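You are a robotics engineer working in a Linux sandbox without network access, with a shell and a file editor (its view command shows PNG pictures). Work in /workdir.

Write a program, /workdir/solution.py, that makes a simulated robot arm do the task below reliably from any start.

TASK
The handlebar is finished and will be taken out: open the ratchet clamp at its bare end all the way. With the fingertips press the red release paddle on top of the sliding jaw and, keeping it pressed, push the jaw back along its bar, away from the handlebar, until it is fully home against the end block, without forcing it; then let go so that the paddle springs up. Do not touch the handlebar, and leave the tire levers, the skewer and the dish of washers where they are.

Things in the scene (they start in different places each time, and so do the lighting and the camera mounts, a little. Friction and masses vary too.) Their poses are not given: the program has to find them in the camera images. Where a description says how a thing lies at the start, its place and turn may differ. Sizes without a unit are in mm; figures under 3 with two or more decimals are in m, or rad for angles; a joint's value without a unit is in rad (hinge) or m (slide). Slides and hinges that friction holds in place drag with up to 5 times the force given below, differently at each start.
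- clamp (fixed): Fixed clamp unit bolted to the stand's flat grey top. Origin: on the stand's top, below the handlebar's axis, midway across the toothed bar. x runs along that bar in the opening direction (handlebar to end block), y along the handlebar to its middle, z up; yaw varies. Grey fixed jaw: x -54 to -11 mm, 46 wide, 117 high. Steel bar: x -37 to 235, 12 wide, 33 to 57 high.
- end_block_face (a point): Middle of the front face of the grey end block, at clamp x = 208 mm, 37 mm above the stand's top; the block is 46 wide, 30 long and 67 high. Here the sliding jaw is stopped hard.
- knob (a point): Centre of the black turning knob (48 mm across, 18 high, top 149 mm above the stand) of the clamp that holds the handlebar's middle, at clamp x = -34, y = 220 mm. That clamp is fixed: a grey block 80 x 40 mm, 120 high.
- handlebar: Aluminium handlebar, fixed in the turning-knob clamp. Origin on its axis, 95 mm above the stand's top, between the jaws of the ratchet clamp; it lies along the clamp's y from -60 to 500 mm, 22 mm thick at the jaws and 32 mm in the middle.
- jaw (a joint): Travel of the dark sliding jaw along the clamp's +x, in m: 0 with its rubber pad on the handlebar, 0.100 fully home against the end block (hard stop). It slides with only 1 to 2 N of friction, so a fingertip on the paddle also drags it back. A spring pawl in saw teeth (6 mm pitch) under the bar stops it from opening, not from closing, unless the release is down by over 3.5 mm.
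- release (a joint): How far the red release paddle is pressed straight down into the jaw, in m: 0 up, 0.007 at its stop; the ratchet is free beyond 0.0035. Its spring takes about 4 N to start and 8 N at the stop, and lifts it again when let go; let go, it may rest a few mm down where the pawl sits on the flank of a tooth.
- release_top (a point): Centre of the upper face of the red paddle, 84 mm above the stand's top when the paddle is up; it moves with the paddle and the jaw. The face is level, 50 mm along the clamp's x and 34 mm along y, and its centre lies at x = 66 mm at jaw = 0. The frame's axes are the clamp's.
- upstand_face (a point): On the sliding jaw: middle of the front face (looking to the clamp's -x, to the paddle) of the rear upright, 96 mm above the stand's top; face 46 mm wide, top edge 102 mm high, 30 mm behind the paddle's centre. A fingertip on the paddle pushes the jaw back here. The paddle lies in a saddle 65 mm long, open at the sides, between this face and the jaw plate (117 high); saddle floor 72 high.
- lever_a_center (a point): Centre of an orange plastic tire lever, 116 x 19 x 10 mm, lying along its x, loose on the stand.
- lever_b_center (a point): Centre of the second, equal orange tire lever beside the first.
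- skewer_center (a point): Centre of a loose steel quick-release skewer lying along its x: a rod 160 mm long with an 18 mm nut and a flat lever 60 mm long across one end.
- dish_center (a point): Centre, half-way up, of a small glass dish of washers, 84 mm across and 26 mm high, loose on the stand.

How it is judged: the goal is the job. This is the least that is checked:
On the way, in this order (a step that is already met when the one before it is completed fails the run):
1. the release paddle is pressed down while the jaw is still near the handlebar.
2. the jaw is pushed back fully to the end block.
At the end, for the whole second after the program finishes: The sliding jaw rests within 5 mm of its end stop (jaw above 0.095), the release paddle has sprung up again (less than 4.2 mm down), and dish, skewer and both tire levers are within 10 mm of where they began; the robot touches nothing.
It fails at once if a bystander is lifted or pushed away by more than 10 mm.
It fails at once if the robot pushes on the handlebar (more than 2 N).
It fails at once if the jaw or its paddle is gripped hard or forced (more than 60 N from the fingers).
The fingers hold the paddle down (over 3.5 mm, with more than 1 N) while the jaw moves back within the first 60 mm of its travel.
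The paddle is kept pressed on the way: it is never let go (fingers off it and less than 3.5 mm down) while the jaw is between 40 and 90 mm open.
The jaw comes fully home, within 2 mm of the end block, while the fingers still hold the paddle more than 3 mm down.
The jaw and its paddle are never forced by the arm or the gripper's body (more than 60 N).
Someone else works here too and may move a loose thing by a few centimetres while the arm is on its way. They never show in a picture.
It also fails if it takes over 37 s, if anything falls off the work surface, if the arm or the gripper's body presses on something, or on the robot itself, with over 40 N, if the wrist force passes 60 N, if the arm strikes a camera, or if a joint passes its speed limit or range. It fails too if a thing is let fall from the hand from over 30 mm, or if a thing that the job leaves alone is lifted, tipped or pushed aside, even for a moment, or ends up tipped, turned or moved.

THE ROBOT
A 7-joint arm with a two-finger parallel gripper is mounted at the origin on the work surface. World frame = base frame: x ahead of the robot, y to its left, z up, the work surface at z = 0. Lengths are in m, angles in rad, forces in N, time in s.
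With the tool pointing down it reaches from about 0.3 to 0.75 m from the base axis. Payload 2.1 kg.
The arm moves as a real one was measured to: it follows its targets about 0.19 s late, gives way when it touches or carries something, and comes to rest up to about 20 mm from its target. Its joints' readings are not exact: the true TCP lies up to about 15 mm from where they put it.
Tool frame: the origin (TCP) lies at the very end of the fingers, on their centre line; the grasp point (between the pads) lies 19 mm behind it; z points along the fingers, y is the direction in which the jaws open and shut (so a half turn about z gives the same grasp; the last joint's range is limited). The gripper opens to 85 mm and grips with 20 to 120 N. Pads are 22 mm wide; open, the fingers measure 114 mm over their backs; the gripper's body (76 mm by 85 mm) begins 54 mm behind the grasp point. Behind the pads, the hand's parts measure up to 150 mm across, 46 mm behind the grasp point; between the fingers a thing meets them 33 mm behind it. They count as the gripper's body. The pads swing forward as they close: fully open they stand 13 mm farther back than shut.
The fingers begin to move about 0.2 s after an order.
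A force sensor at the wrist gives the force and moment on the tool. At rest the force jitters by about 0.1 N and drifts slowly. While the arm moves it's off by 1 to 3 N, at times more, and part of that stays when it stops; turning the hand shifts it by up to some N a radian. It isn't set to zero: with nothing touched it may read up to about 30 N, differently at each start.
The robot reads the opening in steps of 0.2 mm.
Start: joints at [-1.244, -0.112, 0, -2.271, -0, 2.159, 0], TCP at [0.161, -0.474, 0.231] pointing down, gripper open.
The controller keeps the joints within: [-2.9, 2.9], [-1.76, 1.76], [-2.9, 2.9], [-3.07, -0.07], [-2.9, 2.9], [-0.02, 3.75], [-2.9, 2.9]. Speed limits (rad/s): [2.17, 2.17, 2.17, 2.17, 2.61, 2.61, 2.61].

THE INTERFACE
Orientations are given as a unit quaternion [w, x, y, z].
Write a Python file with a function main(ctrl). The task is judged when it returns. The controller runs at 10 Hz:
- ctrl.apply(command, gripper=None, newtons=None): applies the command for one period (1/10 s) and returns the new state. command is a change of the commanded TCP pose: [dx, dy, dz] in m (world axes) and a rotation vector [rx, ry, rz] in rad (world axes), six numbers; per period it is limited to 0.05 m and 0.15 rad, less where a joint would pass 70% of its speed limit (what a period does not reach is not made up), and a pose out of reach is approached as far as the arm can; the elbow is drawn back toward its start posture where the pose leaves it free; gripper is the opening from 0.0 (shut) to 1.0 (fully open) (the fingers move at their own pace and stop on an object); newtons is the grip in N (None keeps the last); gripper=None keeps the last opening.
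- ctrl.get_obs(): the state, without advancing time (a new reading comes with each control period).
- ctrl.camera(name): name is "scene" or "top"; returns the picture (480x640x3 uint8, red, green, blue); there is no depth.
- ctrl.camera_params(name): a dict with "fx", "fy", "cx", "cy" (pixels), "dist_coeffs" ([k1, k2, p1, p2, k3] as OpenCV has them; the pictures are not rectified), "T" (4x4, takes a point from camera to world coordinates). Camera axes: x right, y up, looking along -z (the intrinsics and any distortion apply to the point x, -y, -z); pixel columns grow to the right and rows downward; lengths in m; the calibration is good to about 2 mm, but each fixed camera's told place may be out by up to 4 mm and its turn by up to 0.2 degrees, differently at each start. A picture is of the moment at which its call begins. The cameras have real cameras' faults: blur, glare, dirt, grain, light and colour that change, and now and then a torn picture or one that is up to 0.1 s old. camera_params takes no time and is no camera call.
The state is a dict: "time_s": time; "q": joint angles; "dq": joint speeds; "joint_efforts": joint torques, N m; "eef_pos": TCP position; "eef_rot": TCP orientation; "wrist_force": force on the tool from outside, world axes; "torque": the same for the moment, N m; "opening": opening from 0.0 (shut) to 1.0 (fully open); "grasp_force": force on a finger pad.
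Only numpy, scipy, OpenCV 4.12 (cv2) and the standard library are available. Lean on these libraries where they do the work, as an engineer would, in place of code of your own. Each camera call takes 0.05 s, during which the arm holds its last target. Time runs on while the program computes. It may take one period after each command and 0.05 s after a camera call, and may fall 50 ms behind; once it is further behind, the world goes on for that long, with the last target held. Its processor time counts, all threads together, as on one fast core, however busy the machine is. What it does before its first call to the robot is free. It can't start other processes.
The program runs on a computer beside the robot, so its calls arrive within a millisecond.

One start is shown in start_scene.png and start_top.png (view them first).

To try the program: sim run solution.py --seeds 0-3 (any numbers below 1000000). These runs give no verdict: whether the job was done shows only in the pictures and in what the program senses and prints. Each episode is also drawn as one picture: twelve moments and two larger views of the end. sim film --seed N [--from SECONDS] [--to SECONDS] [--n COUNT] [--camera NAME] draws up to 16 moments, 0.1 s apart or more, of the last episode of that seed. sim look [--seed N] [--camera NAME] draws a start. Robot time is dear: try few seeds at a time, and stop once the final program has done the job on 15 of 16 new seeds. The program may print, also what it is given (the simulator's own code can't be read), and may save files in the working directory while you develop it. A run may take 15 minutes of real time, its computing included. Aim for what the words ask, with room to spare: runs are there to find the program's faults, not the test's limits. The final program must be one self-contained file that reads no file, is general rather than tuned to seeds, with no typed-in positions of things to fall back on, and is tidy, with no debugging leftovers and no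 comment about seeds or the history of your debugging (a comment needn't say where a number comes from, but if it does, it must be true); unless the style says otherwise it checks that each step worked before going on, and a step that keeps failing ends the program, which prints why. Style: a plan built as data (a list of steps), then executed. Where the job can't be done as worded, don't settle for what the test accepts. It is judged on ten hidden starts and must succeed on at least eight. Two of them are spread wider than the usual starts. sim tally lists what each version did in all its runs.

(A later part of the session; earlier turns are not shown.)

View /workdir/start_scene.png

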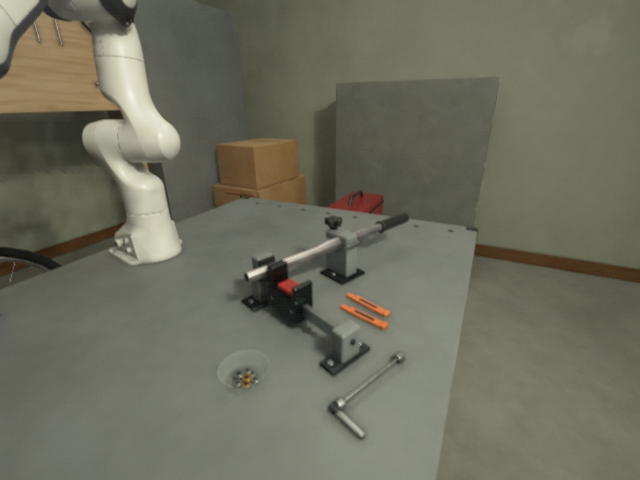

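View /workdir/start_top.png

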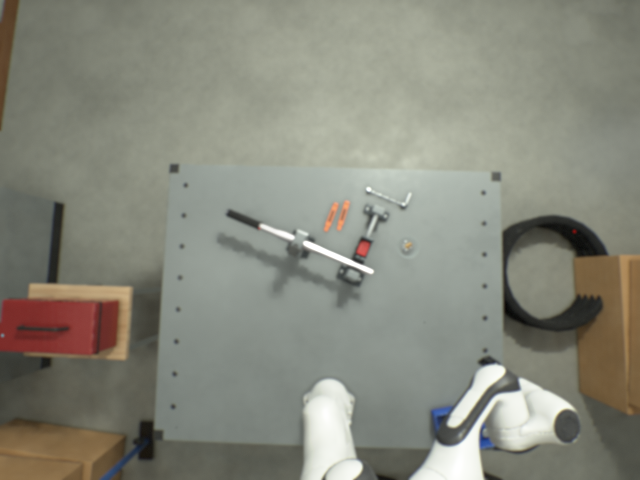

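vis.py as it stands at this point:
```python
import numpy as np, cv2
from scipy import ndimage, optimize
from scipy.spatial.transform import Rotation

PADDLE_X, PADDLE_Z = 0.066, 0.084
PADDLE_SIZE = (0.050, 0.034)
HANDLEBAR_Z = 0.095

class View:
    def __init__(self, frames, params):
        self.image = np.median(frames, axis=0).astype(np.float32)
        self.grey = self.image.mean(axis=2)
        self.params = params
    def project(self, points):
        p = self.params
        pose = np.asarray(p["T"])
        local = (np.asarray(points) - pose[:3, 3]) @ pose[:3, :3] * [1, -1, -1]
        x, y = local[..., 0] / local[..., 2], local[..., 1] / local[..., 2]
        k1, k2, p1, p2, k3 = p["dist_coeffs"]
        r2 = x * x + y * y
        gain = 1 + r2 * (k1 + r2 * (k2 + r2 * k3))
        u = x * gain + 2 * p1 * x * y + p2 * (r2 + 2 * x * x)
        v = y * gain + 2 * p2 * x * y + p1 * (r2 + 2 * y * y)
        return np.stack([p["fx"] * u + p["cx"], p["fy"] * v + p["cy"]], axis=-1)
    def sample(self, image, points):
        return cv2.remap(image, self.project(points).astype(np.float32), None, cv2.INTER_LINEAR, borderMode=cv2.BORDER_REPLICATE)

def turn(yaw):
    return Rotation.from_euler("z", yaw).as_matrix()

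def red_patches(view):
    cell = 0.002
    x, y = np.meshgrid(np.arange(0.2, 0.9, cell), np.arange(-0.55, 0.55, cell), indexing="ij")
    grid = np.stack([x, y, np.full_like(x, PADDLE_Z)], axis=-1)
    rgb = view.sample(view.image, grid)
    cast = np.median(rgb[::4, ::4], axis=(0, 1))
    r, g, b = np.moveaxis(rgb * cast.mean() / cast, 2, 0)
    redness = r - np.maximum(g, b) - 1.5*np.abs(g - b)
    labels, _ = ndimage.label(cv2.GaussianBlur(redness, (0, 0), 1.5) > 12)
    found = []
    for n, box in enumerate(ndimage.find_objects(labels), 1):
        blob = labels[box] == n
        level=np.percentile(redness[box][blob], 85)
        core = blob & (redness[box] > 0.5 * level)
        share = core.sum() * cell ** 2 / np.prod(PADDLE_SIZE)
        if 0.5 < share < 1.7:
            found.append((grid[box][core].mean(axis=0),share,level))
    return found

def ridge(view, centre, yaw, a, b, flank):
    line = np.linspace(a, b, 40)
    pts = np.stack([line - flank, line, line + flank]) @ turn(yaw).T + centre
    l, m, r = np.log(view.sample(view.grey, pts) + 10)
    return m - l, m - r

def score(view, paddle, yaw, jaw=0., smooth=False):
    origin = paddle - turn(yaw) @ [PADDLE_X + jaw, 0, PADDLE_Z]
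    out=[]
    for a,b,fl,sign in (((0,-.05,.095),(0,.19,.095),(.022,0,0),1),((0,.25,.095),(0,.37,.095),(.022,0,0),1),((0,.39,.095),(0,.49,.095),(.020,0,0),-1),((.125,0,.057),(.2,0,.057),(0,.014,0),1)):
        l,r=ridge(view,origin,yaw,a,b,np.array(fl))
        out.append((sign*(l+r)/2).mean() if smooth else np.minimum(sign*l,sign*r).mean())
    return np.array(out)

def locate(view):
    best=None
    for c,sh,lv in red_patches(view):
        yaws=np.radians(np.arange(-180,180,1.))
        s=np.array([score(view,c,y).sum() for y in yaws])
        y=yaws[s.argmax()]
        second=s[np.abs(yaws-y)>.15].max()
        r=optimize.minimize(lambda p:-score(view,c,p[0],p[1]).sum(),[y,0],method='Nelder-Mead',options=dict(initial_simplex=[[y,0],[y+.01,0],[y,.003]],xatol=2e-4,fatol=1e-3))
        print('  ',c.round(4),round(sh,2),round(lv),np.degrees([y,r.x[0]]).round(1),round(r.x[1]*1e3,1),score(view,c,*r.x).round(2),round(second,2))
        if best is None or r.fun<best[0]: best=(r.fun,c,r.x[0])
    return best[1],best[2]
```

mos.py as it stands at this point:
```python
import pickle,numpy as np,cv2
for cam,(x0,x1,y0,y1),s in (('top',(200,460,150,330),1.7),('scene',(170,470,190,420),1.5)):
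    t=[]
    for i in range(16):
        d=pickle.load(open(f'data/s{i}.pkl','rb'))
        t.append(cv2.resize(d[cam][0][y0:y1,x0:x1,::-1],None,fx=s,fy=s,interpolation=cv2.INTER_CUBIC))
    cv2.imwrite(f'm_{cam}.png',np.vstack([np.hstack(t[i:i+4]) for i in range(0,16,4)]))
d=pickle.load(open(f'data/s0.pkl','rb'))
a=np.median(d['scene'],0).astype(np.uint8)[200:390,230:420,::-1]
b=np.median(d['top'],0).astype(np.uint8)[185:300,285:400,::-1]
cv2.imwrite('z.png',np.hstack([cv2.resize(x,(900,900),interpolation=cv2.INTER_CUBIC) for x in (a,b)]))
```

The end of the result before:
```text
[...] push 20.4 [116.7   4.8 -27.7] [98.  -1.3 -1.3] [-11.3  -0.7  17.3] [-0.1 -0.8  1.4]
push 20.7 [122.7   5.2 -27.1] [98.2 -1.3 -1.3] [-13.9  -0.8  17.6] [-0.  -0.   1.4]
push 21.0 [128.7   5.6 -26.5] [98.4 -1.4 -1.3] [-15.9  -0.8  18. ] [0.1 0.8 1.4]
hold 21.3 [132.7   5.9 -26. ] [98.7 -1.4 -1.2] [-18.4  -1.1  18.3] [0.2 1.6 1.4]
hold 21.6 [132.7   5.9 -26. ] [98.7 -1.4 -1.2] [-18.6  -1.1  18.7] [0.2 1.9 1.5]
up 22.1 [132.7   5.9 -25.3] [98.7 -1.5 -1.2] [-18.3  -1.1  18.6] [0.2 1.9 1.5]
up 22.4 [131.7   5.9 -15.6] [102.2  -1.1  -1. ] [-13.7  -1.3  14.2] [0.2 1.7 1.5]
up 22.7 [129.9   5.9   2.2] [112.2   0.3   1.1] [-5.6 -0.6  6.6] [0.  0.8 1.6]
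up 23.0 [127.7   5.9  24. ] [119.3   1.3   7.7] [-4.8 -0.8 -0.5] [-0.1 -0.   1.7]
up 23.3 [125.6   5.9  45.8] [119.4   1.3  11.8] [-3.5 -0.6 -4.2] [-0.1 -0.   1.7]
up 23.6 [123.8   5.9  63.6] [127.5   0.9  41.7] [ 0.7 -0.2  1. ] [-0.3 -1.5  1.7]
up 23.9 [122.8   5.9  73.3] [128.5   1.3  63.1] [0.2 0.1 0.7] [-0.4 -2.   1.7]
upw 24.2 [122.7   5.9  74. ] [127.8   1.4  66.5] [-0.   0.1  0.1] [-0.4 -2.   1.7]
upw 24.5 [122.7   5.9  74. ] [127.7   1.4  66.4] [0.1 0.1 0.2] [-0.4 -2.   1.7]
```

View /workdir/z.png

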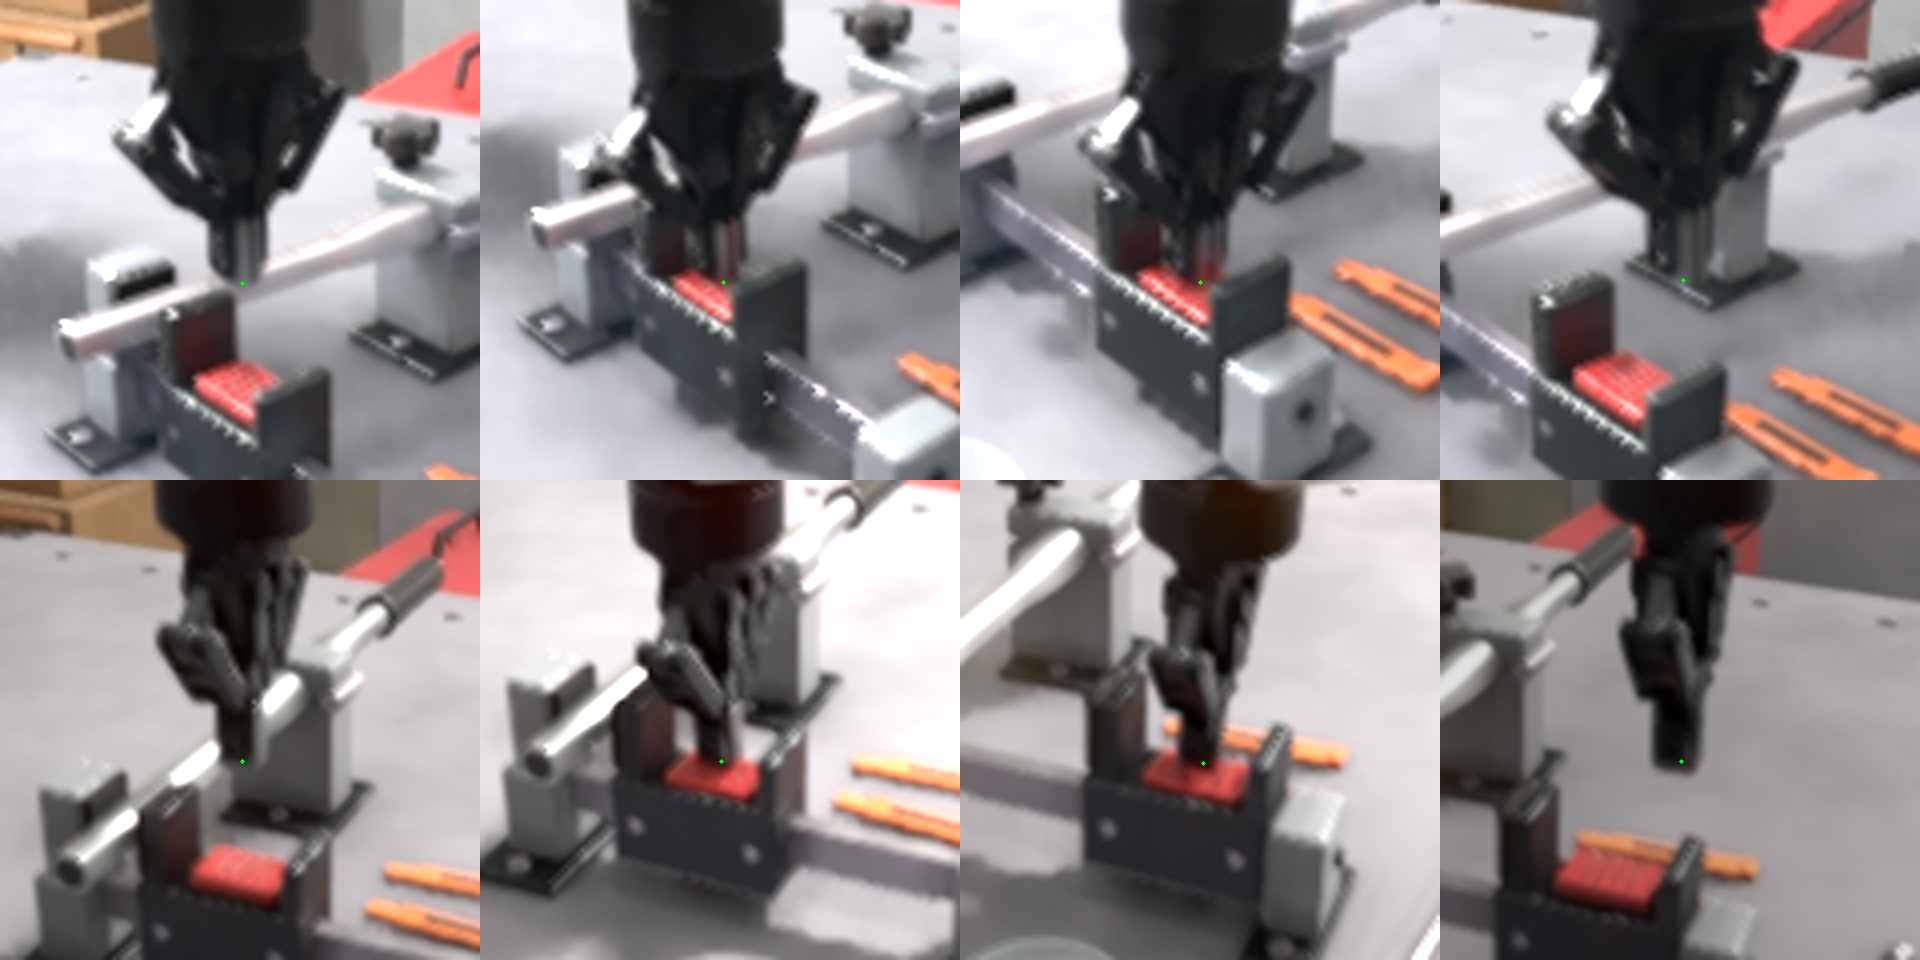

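```bash
cd /workdir; cat > solution.py <<'E'
"""Open the ratchet clamp: press its red paddle, slide the jaw home, let go.

The top camera finds the paddle and the direction of the bar. The contact steps
go by wrist force and measured travel. The arm acts as a soft spring, so a force
is made by leading the target past the point of contact. PLAN lists the steps.
Units are m, rad, N and s; "clamp axes" are x along the bar (opening), z up.
"""
from dataclasses import dataclass
from typing import Callable, Optional

import cv2
import numpy as np
from scipy import ndimage, optimize
from scipy.spatial.transform import Rotation

# Clamp geometry
PADDLE_X = 0.066
PADDLE_Z = 0.084
PADDLE_AREA = 0.050 * 0.034
JAW_TRAVEL = 0.100
MAX_JAW_DRAG = 10.0

# Parts that look like stripes from above, in the clamp's frame:
# start, end, offset to the background beside it, +1 if bright or -1 if dark.
STRIPES = (
    ((0, -0.05, 0.095), (0, 0.19, 0.095), (0.022, 0, 0), 1),    # handlebar, bare end
    ((0, 0.25, 0.095), (0, 0.37, 0.095), (0.022, 0, 0), 1),     # handlebar, past the knob
    ((0, 0.39, 0.095), (0, 0.49, 0.095), (0.020, 0, 0), -1),    # handlebar, black grip
    ((0.14, 0, 0.057), (0.20, 0, 0.057), (0, 0.014, 0), 1),     # toothed bar
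)

# Vision
FRAMES = 5
SEARCH_X, SEARCH_Y, CELL = (0.15, 0.85), (-0.6, 0.6), 0.002
MIN_REDNESS = 12.0
MIN_CONTRAST = 0.4

# Motion
PERIOD = 0.1
UP = np.array([0.0, 0.0, 1.0])
TRAVEL_HEIGHT = 0.140           # heights are above the paddle
HOVER_HEIGHT = 0.060
LOWEST_HEIGHT = -0.027
TRAVEL_SPEED = 0.25
TURN_SPEED = 0.7
PRESS_SPEED = 0.022
PUSH_SPEED = 0.030
DOCK_SPEED = 0.018
RELEASE_SPEED = 0.020
LAST_CONTACT_TIME = 31.5        # leaves time to let go and lift within the limit

# Contact
TOUCH_FORCE = 2.5
PRESS_FORCE = 14.0
PRESS_GAIN = 0.0001             # m per N of error, per period
HOME_FORCE = 5.0                # on top of the sliding drag
JAM_FORCE = 24.0
MIN_STROKE = 0.003
HOME_TOLERANCE = 0.008          # covers the camera's error in the jaw's opening
HOLD_LEAD = 0.003               # keeps the jaw against the block while letting go
AIM_SHIFT = 0.018


class StepFailed(Exception):
    """A step did not have the effect it should have."""


# ---------------------------------------------------------------- vision

def yaw_matrix(yaw):
    return Rotation.from_euler("z", yaw).as_matrix()


class TopView:
    """A picture from the top camera; a median of frames removes grain and tears."""

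    def __init__(self, ctrl):
        frames = [ctrl.camera("top") for _ in range(FRAMES)]
        self.rgb = np.median(frames, axis=0).astype(np.float32)
        self.log_grey = np.log(self.rgb.mean(axis=2) + 10)
        params = ctrl.camera_params("top")
        self.pose = np.asarray(params["T"])
        self.distortion = np.asarray(params["dist_coeffs"], float)
        self.intrinsics = np.array([[params["fx"], 0, params["cx"]],
                                    [0, params["fy"], params["cy"]],
                                    [0, 0, 1]])

    def sample(self, image, points):
        """Values of the image at a two-dimensional array of world points."""
        local = (points.reshape(-1, 3) - self.pose[:3, 3]) @ self.pose[:3, :3] * [1, -1, -1]
        pixels, _ = cv2.projectPoints(local, np.zeros(3), np.zeros(3),
                                      self.intrinsics, self.distortion)
        pixels = pixels.reshape(*points.shape[:2], 2).astype(np.float32)
        return cv2.remap(image, pixels, None, cv2.INTER_LINEAR, borderMode=cv2.BORDER_REPLICATE)


def red_patches(view):
    """World centres of the paddle-sized red patches, taken to be at the paddle's height."""
    x, y = np.meshgrid(np.arange(*SEARCH_X, CELL), np.arange(*SEARCH_Y, CELL))
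    grid = np.dstack([x, y, np.full_like(x, PADDLE_Z)])
    rgb = view.sample(view.rgb, grid)
    stand_grey = np.median(rgb[::4, ::4], axis=(0, 1)) + 1
    r, g, b = cv2.split(rgb * stand_grey.mean() / stand_grey)
    redness = r - np.maximum(g, b) - 1.5 * np.abs(g - b)    # the last term suppresses orange
    labels, _ = ndimage.label(cv2.GaussianBlur(redness, (0, 0), 1.5) > MIN_REDNESS)
    centres = []
    for label, box in enumerate(ndimage.find_objects(labels), 1):
        blob = labels[box] == label
        core = blob & (redness[box] > 0.5 * np.percentile(redness[box][blob], 85))
        if 0.5 < core.sum() * CELL ** 2 / PADDLE_AREA < 1.7:
            centres.append(grid[box][core].mean(axis=0))
    return centres


def fit_clamp(view, paddle):
    """Fit the stripes around a supposed paddle; returns contrast, yaw and jaw opening."""
    middle = np.array([np.linspace(start, end, 40) for start, end, _, _ in STRIPES])
    beside = np.array([[offset] for _, _, offset, _ in STRIPES])
    signs = np.array([[sign] for _, _, _, sign in STRIPES])
    points = np.vstack([middle - beside, middle, middle + beside])

    def cost(guess):
        yaw, opening = guess
        world = (points - [PADDLE_X + opening, 0, PADDLE_Z]) @ yaw_matrix(yaw).T + paddle
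        left, centre, right = np.split(view.sample(view.log_grey, world), 3)
        return -np.minimum(signs * (centre - left), signs * (centre - right)).mean(axis=1).sum()

    coarse = min(((yaw, opening) for yaw in np.radians(np.arange(-180, 180, 2))
                  for opening in (0.005, 0.020, 0.035)), key=cost)
    simplex = coarse + np.array([[0, 0], [0.015, 0], [0, 0.005]])
    fit = optimize.minimize(cost, coarse, method="Nelder-Mead",
                            options={"initial_simplex": simplex, "xatol": 2e-4, "fatol": 1e-3})
    return -fit.fun, *fit.x


# ---------------------------------------------------------------- arm

class Arm:
    """The controller, with its latest readings and the position commanded so far."""

    def __init__(self, ctrl):
        self.ctrl = ctrl
        self.target = self.position

    @property
    def time(self):
        return self.ctrl.get_obs()["time_s"]

    @property
    def position(self):
        return np.array(self.ctrl.get_obs()["eef_pos"])

    @property
    def rotation(self):
        return Rotation.from_quat(np.roll(self.ctrl.get_obs()["eef_rot"], -1))

    @property
    def force(self):
        return np.array(self.ctrl.get_obs()["wrist_force"])

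    @property
    def lead(self):
        """How far the target lies ahead of the fingertips."""
        return self.target - self.position

    def step(self, shift=(0, 0, 0), turn=(0, 0, 0)):
        """Move the target for one period, with the fingers shut."""
        self.ctrl.apply(np.r_[shift, turn], gripper=0.0, newtons=20)
        self.target = self.target + shift

    def wait(self, seconds):
        """Hold the target; returns the median wrist force meanwhile."""
        forces = []
        for _ in range(round(seconds / PERIOD)):
            self.step()
            forces.append(self.force)
        return np.median(forces, axis=0)

    def error(self, position, rotation):
        return position - self.position, (rotation * self.rotation.inv()).as_rotvec()

    def glide(self, shift, turn=(0, 0, 0), shortest=1.0):
        """Move the target along a straight line, easing in and out."""
        seconds = max(shortest, np.linalg.norm(shift) / TRAVEL_SPEED,
                      np.linalg.norm(turn) / TURN_SPEED)
        t = np.linspace(0, 1, round(seconds / PERIOD) + 1)
        for share in np.diff(t * t * (3 - 2 * t)):
            self.step(share * np.asarray(shift), share * np.asarray(turn))

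    def settle(self, position, rotation):
        """Work off the error with which the arm comes to rest."""
        for _ in range(25):
            shift, turn = self.error(position, rotation)
            if np.linalg.norm(shift) < 0.003 and np.linalg.norm(turn) < 0.015:
                return
            self.step(0.2 * shift, 0.2 * turn)
        if np.linalg.norm(shift) > 0.008 or np.linalg.norm(turn) > 0.06:
            raise StepFailed(f"the hand stays {1000 * np.linalg.norm(shift):.0f} mm and "
                             f"{np.linalg.norm(turn):.2f} rad from its pose")


class Job:
    """What the steps have learned so far."""

    def __init__(self, ctrl):
        self.ctrl = ctrl
        self.arm = Arm(ctrl)
        self.rest_pose = self.arm.position, self.arm.rotation
        self.paddle = None          # centre of the paddle, as last seen
        self.opening = None         # the jaw's opening, as last seen
        self.axes = None            # clamp axes, as columns
        self.aim = np.zeros(3)      # correction to the landing point, in clamp axes
        self.aims_missed = []
        self.force_zero = None
        self.press_force = PRESS_FORCE
        self.touch_point = None     # where the fingers met the paddle
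        self.free_lead = None       # the arm's lead just before that; None when not in contact

    def above_paddle(self, height):
        """Hand pose over the landing point: pointing down, the linkage across the bar."""
        outward = 1 if self.axes[:, 0] @ self.paddle > 0 else -1
        rotation = Rotation.from_matrix(self.axes * [outward, -outward, -1])
        return self.paddle + self.axes @ self.aim + height * UP, rotation

    def contact_force(self):
        """Force on the fingers, in clamp axes."""
        return (self.arm.force - self.force_zero) @ self.axes


# ---------------------------------------------------------------- contact moves

def ease_off(job):
    """Take the push along the bar out of the arm, so that it cannot spring forward."""
    along = job.axes[:, 0]
    excess = (job.arm.lead - job.free_lead) @ along - HOLD_LEAD
    if excess > 0:
        job.arm.glide(-excess * along, shortest=0.6)


def lift_off(job):
    """Lift the fingers slowly; returns how far up what they pressed followed them."""
    arm = job.arm
    ease_off(job)
    bottom = arm.position[2]
    trace = []
    while len(trace) < 35 and arm.position[2] < bottom + 0.012:
        arm.step(RELEASE_SPEED * PERIOD * UP)
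        trace.append((arm.position[2] - bottom, arm.force[2]))
    job.free_lead = None
    free_force = trace[-1][1]
    return max((rise for rise, force in trace if force > free_force + TOUCH_FORCE), default=0.0)


def descend_to_force(job):
    """Go down until the fingers press firmly; returns how far the thing met gave way."""
    arm = job.arm
    landing, _ = job.above_paddle(0)
    job.force_zero = arm.wait(0.3)
    job.touch_point, job.free_lead = arm.position, arm.lead
    while job.contact_force()[2] < 0.8 * job.press_force:   # the arm's lag adds the rest
        if arm.position[2] < landing[2] + LOWEST_HEIGHT:
            return 0.0
        check_time(job)
        shift = -PRESS_SPEED * PERIOD * UP
        if job.contact_force()[2] < TOUCH_FORCE:
            job.touch_point, job.free_lead = arm.position, arm.lead
            shift[:2] = 0.15 * (landing - arm.position)[:2]
        arm.step(shift)
    arm.wait(0.3)
    return job.touch_point[2] - arm.position[2]


def choose_new_aim(job):
    """After a miss, shift the landing point according to the height the fingers reached."""
    job.aims_missed.append(job.aim)
    height = job.arm.position[2] - PADDLE_Z
    ahead, back, left, right = AIM_SHIFT * np.array([[1, 0, 0], [-1, 0, 0], [0, 1, 0], [0, -1, 0]])
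    if height > 0.027:      # likely the top of the jaw plate
        order = ahead, back, left, right
    elif height > 0.005:    # likely the top of the rear upright
        order = back, ahead, left, right
    else:                   # beside the paddle
        order = left, right, back, ahead
    job.aim = min(order, key=lambda aim: sum(np.allclose(aim, old) for old in job.aims_missed))


def check_time(job):
    if job.arm.time > LAST_CONTACT_TIME:
        raise StepFailed("time is running out")


# ---------------------------------------------------------------- steps

def find_clamp(job):
    view = TopView(job.ctrl)
    fits = [(*fit_clamp(view, patch), patch) for patch in red_patches(view)]
    if not fits:
        raise StepFailed("no red paddle is in sight")
    contrast, yaw, opening, paddle = max(fits, key=lambda fit: fit[0])
    if contrast < MIN_CONTRAST or not -HOME_TOLERANCE < opening < JAW_TRAVEL:
        raise StepFailed("no red patch has a handlebar beside it")
    job.paddle, job.opening, job.axes = paddle, max(opening, 0.0), yaw_matrix(yaw)
    return (f"paddle at ({paddle[0]:.3f}, {paddle[1]:.3f}), yaw {np.degrees(yaw):.1f} deg, "
            f"jaw {1000 * opening:.1f} mm open, contrast {contrast:.2f}")


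def hover_over_paddle(job):
    arm = job.arm
    check_time(job)
    shift, turn = arm.error(*job.above_paddle(TRAVEL_HEIGHT))
    if np.linalg.norm(shift[:2]) > 3 * AIM_SHIFT:
        arm.glide(shift, turn)
        arm.wait(0.3)
    else:
        arm.glide(arm.error(*job.above_paddle(HOVER_HEIGHT))[0] * UP, shortest=0.6)
        arm.wait(0.2)
    arm.glide(*arm.error(*job.above_paddle(HOVER_HEIGHT)), shortest=0.8)
    arm.wait(0.2)
    arm.settle(*job.above_paddle(HOVER_HEIGHT))
    if job.ctrl.get_obs()["opening"] > 0.05:
        raise StepFailed("the fingers have not shut")
    return "fingers shut and in place"


def press_paddle(job):
    stroke = descend_to_force(job)
    report = (f"met at height {1000 * job.touch_point[2]:.0f} mm, gave way {1000 * stroke:.1f} mm "
              f"under {job.contact_force()[2]:.1f} N")
    if stroke < MIN_STROKE:
        choose_new_aim(job)
        lift_off(job)
        raise StepFailed(f"the fingers missed the paddle ({report})")
    return report


def push_jaw_home(job):
    """Slide along the bar at a steady pressure until the jaw stops and the force builds."""
    arm, along = job.arm, job.axes[:, 0]
    openings, drags = [], []
    while True:
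        check_time(job)
        force = job.contact_force()
        push, press = -force[0], force[2]
        opening = job.opening + (arm.position - job.touch_point) @ along
        openings.append(opening)
        stalled = len(openings) > 5 and opening - openings[-6] < 0.001
        if len(openings) > 1 and opening - openings[-2] > 0.001:
            drags.append(push)
        drag = np.median(drags) if len(drags) >= 8 else MAX_JAW_DRAG

        if stalled and push > drag + HOME_FORCE and opening > JAW_TRAVEL - HOME_TOLERANCE:
            return (f"stopped at {1000 * opening:.1f} mm, drag {drag:.1f} N, "
                    f"push {push:.1f} N, press {press:.1f} N")
        if push > JAM_FORCE:
            ease_off(job)
            job.press_force = 1.4 * PRESS_FORCE
            raise StepFailed(f"the jaw sticks {1000 * opening:.0f} mm open")
        if opening > JAW_TRAVEL + 0.05 or press < TOUCH_FORCE:
            raise StepFailed("the fingers have lost the paddle")

        speed = PUSH_SPEED if opening < JAW_TRAVEL - 0.02 else DOCK_SPEED
        arm.step(speed * PERIOD * along + PRESS_GAIN * (press - job.press_force) * UP)


def let_go(job):
    rise = lift_off(job)
    if rise < MIN_STROKE:
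        raise StepFailed(f"the paddle came up only {1000 * rise:.1f} mm")
    return f"the paddle came up at least {1000 * rise:.1f} mm"


def lift_clear(job):
    arm = job.arm
    arm.glide((PADDLE_Z + TRAVEL_HEIGHT - arm.position[2]) * UP)
    arm.wait(0.2)
    if arm.position[2] < PADDLE_Z + TRAVEL_HEIGHT - 0.035:
        raise StepFailed("the hand has not come up")
    return "the hand is above the clamp"


def move_aside(job):
    job.arm.glide(*job.arm.error(*job.rest_pose))
    if np.linalg.norm(job.rest_pose[0] - job.arm.position) > 0.08:
        raise StepFailed("the arm has not gone back to its start")
    return "the camera's view is free"


def confirm_open(job):
    along, across = job.axes[:, 0], job.axes[:, 1]
    home = job.paddle + (JAW_TRAVEL - job.opening) * along
    on_bar = [patch for patch in red_patches(TopView(job.ctrl))
              if abs((patch - home) @ across) < 0.015]
    if not on_bar:
        raise StepFailed("the paddle is not in sight")
    job.paddle = min(on_bar, key=lambda patch: np.linalg.norm(patch - home))
    job.opening = JAW_TRAVEL + (job.paddle - home) @ along
    report = f"the camera sees the jaw {1000 * job.opening:.1f} mm open"
    if job.opening < JAW_TRAVEL - HOME_TOLERANCE:
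        raise StepFailed(report)
    return report


# ---------------------------------------------------------------- plan

@dataclass(frozen=True)
class Step:
    name: str
    action: Callable[[Job], str]        # returns a report or raises StepFailed
    tries: int = 1
    retry_from: Optional[str] = None    # the step to go back to; by default this one


PLAN = [
    Step("find the clamp", find_clamp, tries=5),
    Step("hover over the paddle", hover_over_paddle, tries=2),
    Step("press the paddle", press_paddle, tries=4, retry_from="hover over the paddle"),
    Step("push the jaw home", push_jaw_home, tries=2),
    Step("let go", let_go),
    Step("lift clear", lift_clear, tries=2),
    Step("move aside", move_aside),
    Step("confirm the jaw is open", confirm_open, tries=2),
]


def execute(plan, job):
    """Run the steps in order; returns whether they all worked."""
    names = [step.name for step in plan]
    failures = dict.fromkeys(names, 0)
    index = 0
    while index < len(plan):
        step = plan[index]
        try:
            report = step.action(job)
        except StepFailed as reason:
            print(f"{job.arm.time:4.1f} s  {step.name} FAILED: {reason}")
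            failures[step.name] += 1
            if failures[step.name] >= step.tries:
                print(f"Giving up: could not {step.name}: {reason}")
                return False
            index = names.index(step.retry_from or step.name)
        else:
            print(f"{job.arm.time:4.1f} s  {step.name}: {report}")
            index += 1
    return True


def main(ctrl):
    job = Job(ctrl)
    if not execute(PLAN, job) and job.free_lead is not None:
        lift_off(job)
        job.arm.glide(HOVER_HEIGHT * UP)
E
python3 - <<'E'
import re
s=open('solution.py').read()
s=s.replace('''def move_aside(job):
    job.arm''','''def move_aside(job):
    check_time(job)
    job.arm''').replace("LAST_CONTACT_TIME = 31.5        #","DEADLINE = 31.5                 #").replace("LAST_CONTACT_TIME","DEADLINE")
open('solution.py','w').write(s)
E
cat > tv.py <<'E'
import pickle,time,numpy as np,cv2,solution as S
class C:
    def __init__(s,d,f=lambda x:x):s.d=d;s.i=0;s.f=f
    def camera(s,n):s.i+=1;return np.clip(s.f(s.d[n][s.i%5].astype(float)),0,255).astype(np.uint8)
    def camera_params(s,n):return s.d['p'][n]
    def get_obs(s):return s.d['obs']
import vis
Y,X=np.mgrid[:480,:640];rng=np.random.default_rng(0)
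for i in range(16):
    d=pickle.load(open(f'data/s{i}.pkl','rb'));j=S.Job(C(d));t=time.process_time();print(i,S.find_clamp(j),round(time.process_time()-t,2))
    u=vis.View(d['top'],d['p']['top']).project(j.paddle)+rng.normal(0,8,2);G=np.exp(-((X-u[0])**2+(Y-u[1])**2)/2/35**2)[...,None]
    out=[]
    for n,f in dict(add=lambda x:x+150*G,screen=lambda x:x+(255-x)*.75*G,dirt=lambda x:x*(1-.65*G),dark=lambda x:x*.4+rng.normal(0,5,x.shape),cast=lambda x:x*[1.25,1,.7],blur=lambda x:cv2.GaussianBlur(x,(0,0),1.8)).items():
        k=S.Job(C(d,f))
        try:S.find_clamp(k);out.append(f"{n} {1e3*np.linalg.norm(k.paddle-j.paddle):.1f}/{np.degrees(k.axes[:,0]@j.axes[:,1]):.1f}/{1e3*(k.opening-j.opening):.1f}")
        except S.StepFailed as e:out.append(n+' FAIL '+str(e)[:12])
    print('    ',' | '.join(out))
E
python3 tv.py
```

```text
0 paddle at (0.540, -0.132), yaw -44.5 deg, jaw 22.4 mm open, contrast 1.70 0.55
     add 3.0/-0.5/0.3 | screen 0.5/-0.4/2.2 | dirt 0.2/-0.1/0.3 | dark 0.3/-0.1/0.6 | cast 0.2/0.1/-1.0 | blur 0.8/-0.2/2.5
1 paddle at (0.526, 0.052), yaw 9.6 deg, jaw 8.0 mm open, contrast 1.83 0.67
     add 0.3/0.3/-3.0 | screen 0.7/-0.1/-0.0 | dirt 0.2/-0.0/0.2 | dark 0.3/0.0/-0.3 | cast 0.2/-0.0/-0.3 | blur 0.3/-0.1/1.2
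2 paddle at (0.483, -0.167), yaw -48.6 deg, jaw 13.0 mm open, contrast 1.96 0.52
     add 0.3/-0.1/1.2 | screen FAIL no red patch | dirt 0.7/-0.0/0.6 | dark 0.6/0.1/-0.1 | cast 0.0/0.0/0.0 | blur 0.2/0.0/-0.6
3 paddle at (0.569, -0.074), yaw 4.1 deg, jaw -0.2 mm open, contrast 1.88 0.72
     add 1.8/0.6/0.0 | screen 0.7/0.0/0.5 | dirt 0.6/0.1/0.1 | dark 0.4/0.0/0.3 | cast 0.1/0.0/0.0 | blur 0.4/0.2/0.0
4 paddle at (0.556, -0.059), yaw -21.9 deg, jaw 14.4 mm open, contrast 1.90 0.71
     add 0.3/0.3/-2.5 | screen FAIL no red patch | dirt 0.4/-0.0/0.3 | dark 0.0/-0.1/0.6 | cast 0.0/-0.0/0.3 | blur 0.3/-0.0/0.3
5 paddle at (0.563, 0.135), yaw -17.8 deg, jaw -0.4 mm open, contrast 1.42 0.7
     add 3.3/0.6/0.0 | screen 1.3/0.0/0.0 | dirt 0.7/0.0/0.0 | dark 0.4/0.0/0.0 | cast 0.2/0.1/0.0 | blur 0.0/-0.2/2.2
6 paddle at (0.552, -0.052), yaw -24.6 deg, jaw 28.0 mm open, contrast 2.17 0.57
     add 0.3/-0.2/1.4 | screen 1.4/-0.2/0.7 | dirt 0.7/0.0/-0.7 | dark 1.1/-0.0/0.9 | cast 0.1/0.0/-0.0 | blur 0.7/-0.1/0.8
7 paddle at (0.507, -0.069), yaw -8.8 deg, jaw 1.6 mm open, contrast 2.42 0.72
     add 6.3/0.6/0.9 | screen FAIL no red patch | dirt 0.1/0.0/-0.0 | dark 0.4/-0.0/-0.3 | cast 0.2/0.1/-0.5 | blur 0.6/0.1/-1.3
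8 paddle at (0.493, 0.145), yaw 16.2 deg, jaw 21.2 mm open, contrast 1.95 0.5
     add 0.3/-0.1/0.3 | screen FAIL no red paddl | dirt 0.9/0.1/-1.5 | dark 0.7/-0.0/0.9 | cast 0.2/0.0/0.2 | blur 0.2/-0.2/0.6
9 paddle at (0.552, 0.045), yaw 4.5 deg, jaw 13.2 mm open, contrast 0.93 0.51
     add FAIL no red paddl | screen 3.0/0.1/-0.0 | dirt 0.9/0.1/-0.5 | dark 0.5/-0.1/-0.4 | cast 0.2/-0.0/-0.8 | blur 0.8/0.1/1.8
10 paddle at (0.531, -0.159), yaw -32.3 deg, jaw 14.1 mm open, contrast 2.02 0.7
     add FAIL no red patch | screen 5.7/-0.1/6.3 | dirt 0.6/-0.0/0.9 | dark 0.9/-0.0/0.7 | cast 0.2/0.1/-0.8 | blur 1.0/-0.3/3.3
11 paddle at (0.516, 0.040), yaw -34.7 deg, jaw 2.2 mm open, contrast 1.07 0.58
     add FAIL no red paddl | screen 1.9/-0.1/-1.5 | dirt 0.8/0.0/-0.9 | dark 0.4/-0.0/0.7 | cast 0.1/0.0/-0.2 | blur 0.3/0.1/0.1
12 paddle at (0.540, 0.067), yaw -34.0 deg, jaw 7.9 mm open, contrast 2.13 0.69
     add 9.5/-0.4/8.6 | screen 2.1/-0.1/2.4 | dirt 0.3/-0.0/0.4 | dark 0.5/0.0/-0.6 | cast 0.1/0.0/-0.4 | blur 0.2/0.1/-0.6
13 paddle at (0.568, 0.184), yaw -26.4 deg, jaw 0.7 mm open, contrast 1.30 0.76
     add FAIL no red patch | screen FAIL no red patch | dirt 0.4/0.0/0.1 | dark 0.8/-0.0/0.7 | cast 0.1/0.0/-0.3 | blur 0.2/-0.0/2.1
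14 paddle at (0.528, -0.131), yaw -7.4 deg, jaw 9.8 mm open, contrast 1.73 0.7
     add FAIL no red patch | screen 0.9/0.1/0.6 | dirt 0.4/-0.0/0.4 | dark 0.3/-0.1/0.6 | cast 0.1/0.1/-0.6 | blur 0.3/-0.2/1.3
15 paddle at (0.591, 0.092), yaw -25.4 deg, jaw 11.0 mm open, contrast 2.06 0.75
     add FAIL no red patch | screen FAIL no red patch | dirt 0.4/-0.0/-0.3 | dark 0.4/0.0/-0.5 | cast 0.0/0.1/-0.6 | blur 0.3/-0.0/0.0
```

```bash
cd /workdir; python3 - <<'E'
s=open('solution.py').read()
a=s.index('def red_patches');b=s.index('def fit_clamp')
s=s[:a]+'''def red_patches(view):
    """World centres of the reddest paddle-sized patches, taken to be at the paddle's height."""
    x, y = np.meshgrid(np.arange(*SEARCH_X, CELL), np.arange(*SEARCH_Y, CELL))
    grid = np.dstack([x, y, np.full_like(x, PADDLE_Z)])
    rgb = view.sample(view.rgb, grid)
    stand_grey = np.median(rgb[::4, ::4], axis=(0, 1)) + 1
    gains = stand_grey.mean() / stand_grey
    r, g, b = cv2.split(np.minimum(rgb * gains, 255 * gains.min()))     # glare stays white
    redness = r - np.maximum(g, b) - 1.5 * np.maximum(g - b, 0)         # orange counts less
    redness = cv2.GaussianBlur(redness, (0, 0), 1)
    spots = cv2.GaussianBlur(redness, (0, 0), 5) - cv2.GaussianBlur(redness, (0, 0), 15)
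    peaks = np.argwhere((spots == ndimage.maximum_filter(spots, WINDOW)) & (spots > MIN_REDNESS))
    centres = []
    for row, col in sorted(peaks, key=lambda peak: -spots[tuple(peak)]):
        top, left = max(row - WINDOW, 0), max(col - WINDOW, 0)
        box = np.s_[top:row + WINDOW, left:col + WINDOW]
        half_way = np.percentile(redness[box], [50, 97]).mean()
        labels, _ = ndimage.label(redness[box] > half_way)
        patch = labels == labels[row - top, col - left]
        if 0.5 < patch.sum() * CELL ** 2 / PADDLE_AREA < 1.7:
            centres.append(grid[box][patch].mean(axis=0))
    return centres[:MAX_PATCHES]


'''+s[b:]
s=s.replace("MIN_REDNESS = 12.0","WINDOW = 30                     # cells around a red spot\nMAX_PATCHES = 4\nMIN_REDNESS = 2.0").replace("end, 40)","end, 24)")
open('solution.py','w').write(s)
E
python3 tv.py
```

```text
0 paddle at (0.540, -0.132), yaw -44.5 deg, jaw 22.8 mm open, contrast 1.69 0.66
     add 5.4/-0.3/-2.8 | screen 0.3/-0.2/1.7 | dirt 0.3/0.0/-0.4 | dark 0.3/0.0/0.0 | cast 0.2/0.0/-0.5 | blur 0.7/-0.2/2.0
1 paddle at (0.526, 0.052), yaw 9.7 deg, jaw 7.3 mm open, contrast 1.83 0.63
     add 4.0/0.4/-3.0 | screen 0.1/-0.1/1.0 | dirt 0.2/-0.0/0.3 | dark 0.4/-0.0/0.4 | cast 0.1/-0.0/-0.1 | blur 0.3/-0.2/1.9
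2 paddle at (0.483, -0.167), yaw -48.6 deg, jaw 13.5 mm open, contrast 1.96 0.61
     add 0.1/-0.1/0.5 | screen 1.5/-0.1/1.5 | dirt 0.6/0.0/0.3 | dark 0.3/0.0/-0.2 | cast 0.0/0.0/-0.6 | blur 0.2/0.1/-0.7
3 paddle at (0.569, -0.074), yaw 4.1 deg, jaw -0.1 mm open, contrast 1.88 0.57
     add 2.2/0.6/0.0 | screen 1.0/-0.0/0.9 | dirt 0.7/0.0/0.1 | dark 0.9/-0.1/1.2 | cast 0.1/-0.0/0.1 | blur 0.2/0.2/0.0
4 paddle at (0.556, -0.059), yaw -22.0 deg, jaw 14.6 mm open, contrast 1.90 0.61
     add 0.2/0.2/-2.0 | screen 0.7/-0.0/0.2 | dirt 0.3/-0.0/0.1 | dark 0.3/-0.2/0.8 | cast 0.0/0.0/0.0 | blur 0.2/-0.0/-0.1
5 paddle at (0.563, 0.134), yaw -17.9 deg, jaw -0.0 mm open, contrast 1.42 0.6
     add 10.3/0.8/0.0 | screen 1.1/0.0/0.1 | dirt 0.5/0.1/0.0 | dark 0.2/-0.0/0.0 | cast 0.1/0.1/0.0 | blur 0.1/-0.2/2.3
6 paddle at (0.552, -0.052), yaw -24.6 deg, jaw 27.9 mm open, contrast 2.17 0.61
     add 0.1/-0.1/0.9 | screen 0.8/-0.2/0.6 | dirt 0.7/0.0/-0.6 | dark 0.8/-0.1/1.0 | cast 0.1/0.0/-0.0 | blur 0.6/-0.1/0.7
7 paddle at (0.507, -0.069), yaw -8.7 deg, jaw 1.2 mm open, contrast 2.42 0.63
     add 5.2/0.5/-0.4 | screen 0.2/-0.1/0.9 | dirt 0.1/-0.0/0.1 | dark 0.0/-0.1/0.4 | cast 0.1/0.0/-0.1 | blur 0.5/0.0/-0.8
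8 paddle at (0.493, 0.145), yaw 16.2 deg, jaw 21.3 mm open, contrast 1.95 0.61
     add 0.1/-0.0/0.3 | screen 1.4/-0.1/-0.6 | dirt 0.8/0.1/-1.3 | dark 0.5/0.2/-1.2 | cast 0.0/0.0/-0.2 | blur 0.1/-0.2/0.6
9 paddle at (0.551, 0.045), yaw 4.5 deg, jaw 12.6 mm open, contrast 0.93 0.67
     add FAIL no red patch | screen 1.3/-0.1/1.0 | dirt 0.7/-0.0/0.5 | dark 0.2/-0.1/0.2 | cast 0.6/-0.0/0.1 | blur 0.3/0.1/2.3
10 paddle at (0.531, -0.159), yaw -32.3 deg, jaw 14.1 mm open, contrast 2.02 0.64
     add FAIL no red patch | screen 1.1/-0.0/1.2 | dirt 0.4/-0.0/0.6 | dark 0.6/0.0/-0.1 | cast 0.1/0.1/-0.6 | blur 0.9/-0.4/3.7
11 paddle at (0.516, 0.040), yaw -34.8 deg, jaw 2.5 mm open, contrast 1.07 0.61
     add FAIL no red patch | screen 1.3/0.0/-1.6 | dirt 0.7/0.1/-1.3 | dark 0.0/0.1/0.1 | cast 0.0/0.0/-0.5 | blur 0.1/0.0/0.0
12 paddle at (0.540, 0.067), yaw -34.0 deg, jaw 7.2 mm open, contrast 2.12 0.63
     add 7.1/-0.4/6.4 | screen 1.3/-0.0/1.5 | dirt 0.6/-0.0/0.8 | dark 0.4/0.0/-0.4 | cast 0.0/0.1/-0.5 | blur 0.2/0.1/-0.3
13 paddle at (0.568, 0.184), yaw -26.4 deg, jaw 0.7 mm open, contrast 1.30 0.62
     add FAIL no red patch | screen 0.4/-0.1/0.9 | dirt 0.3/0.0/-0.1 | dark 0.2/-0.0/0.4 | cast 0.0/0.0/-0.3 | blur 0.0/-0.0/1.9
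14 paddle at (0.528, -0.131), yaw -7.4 deg, jaw 9.9 mm open, contrast 1.73 0.6
     add FAIL no red patch | screen 0.5/0.1/0.4 | dirt 0.3/0.1/-0.0 | dark 0.1/-0.1/0.5 | cast 0.2/0.1/-0.5 | blur 0.2/-0.1/1.1
15 paddle at (0.591, 0.092), yaw -25.4 deg, jaw 10.8 mm open, contrast 2.06 0.62
     add FAIL no red patch | screen 0.7/0.0/-0.4 | dirt 0.5/-0.0/-0.1 | dark 0.2/-0.0/-0.2 | cast 0.1/0.1/-0.5 | blur 0.1/-0.1/0.4
```

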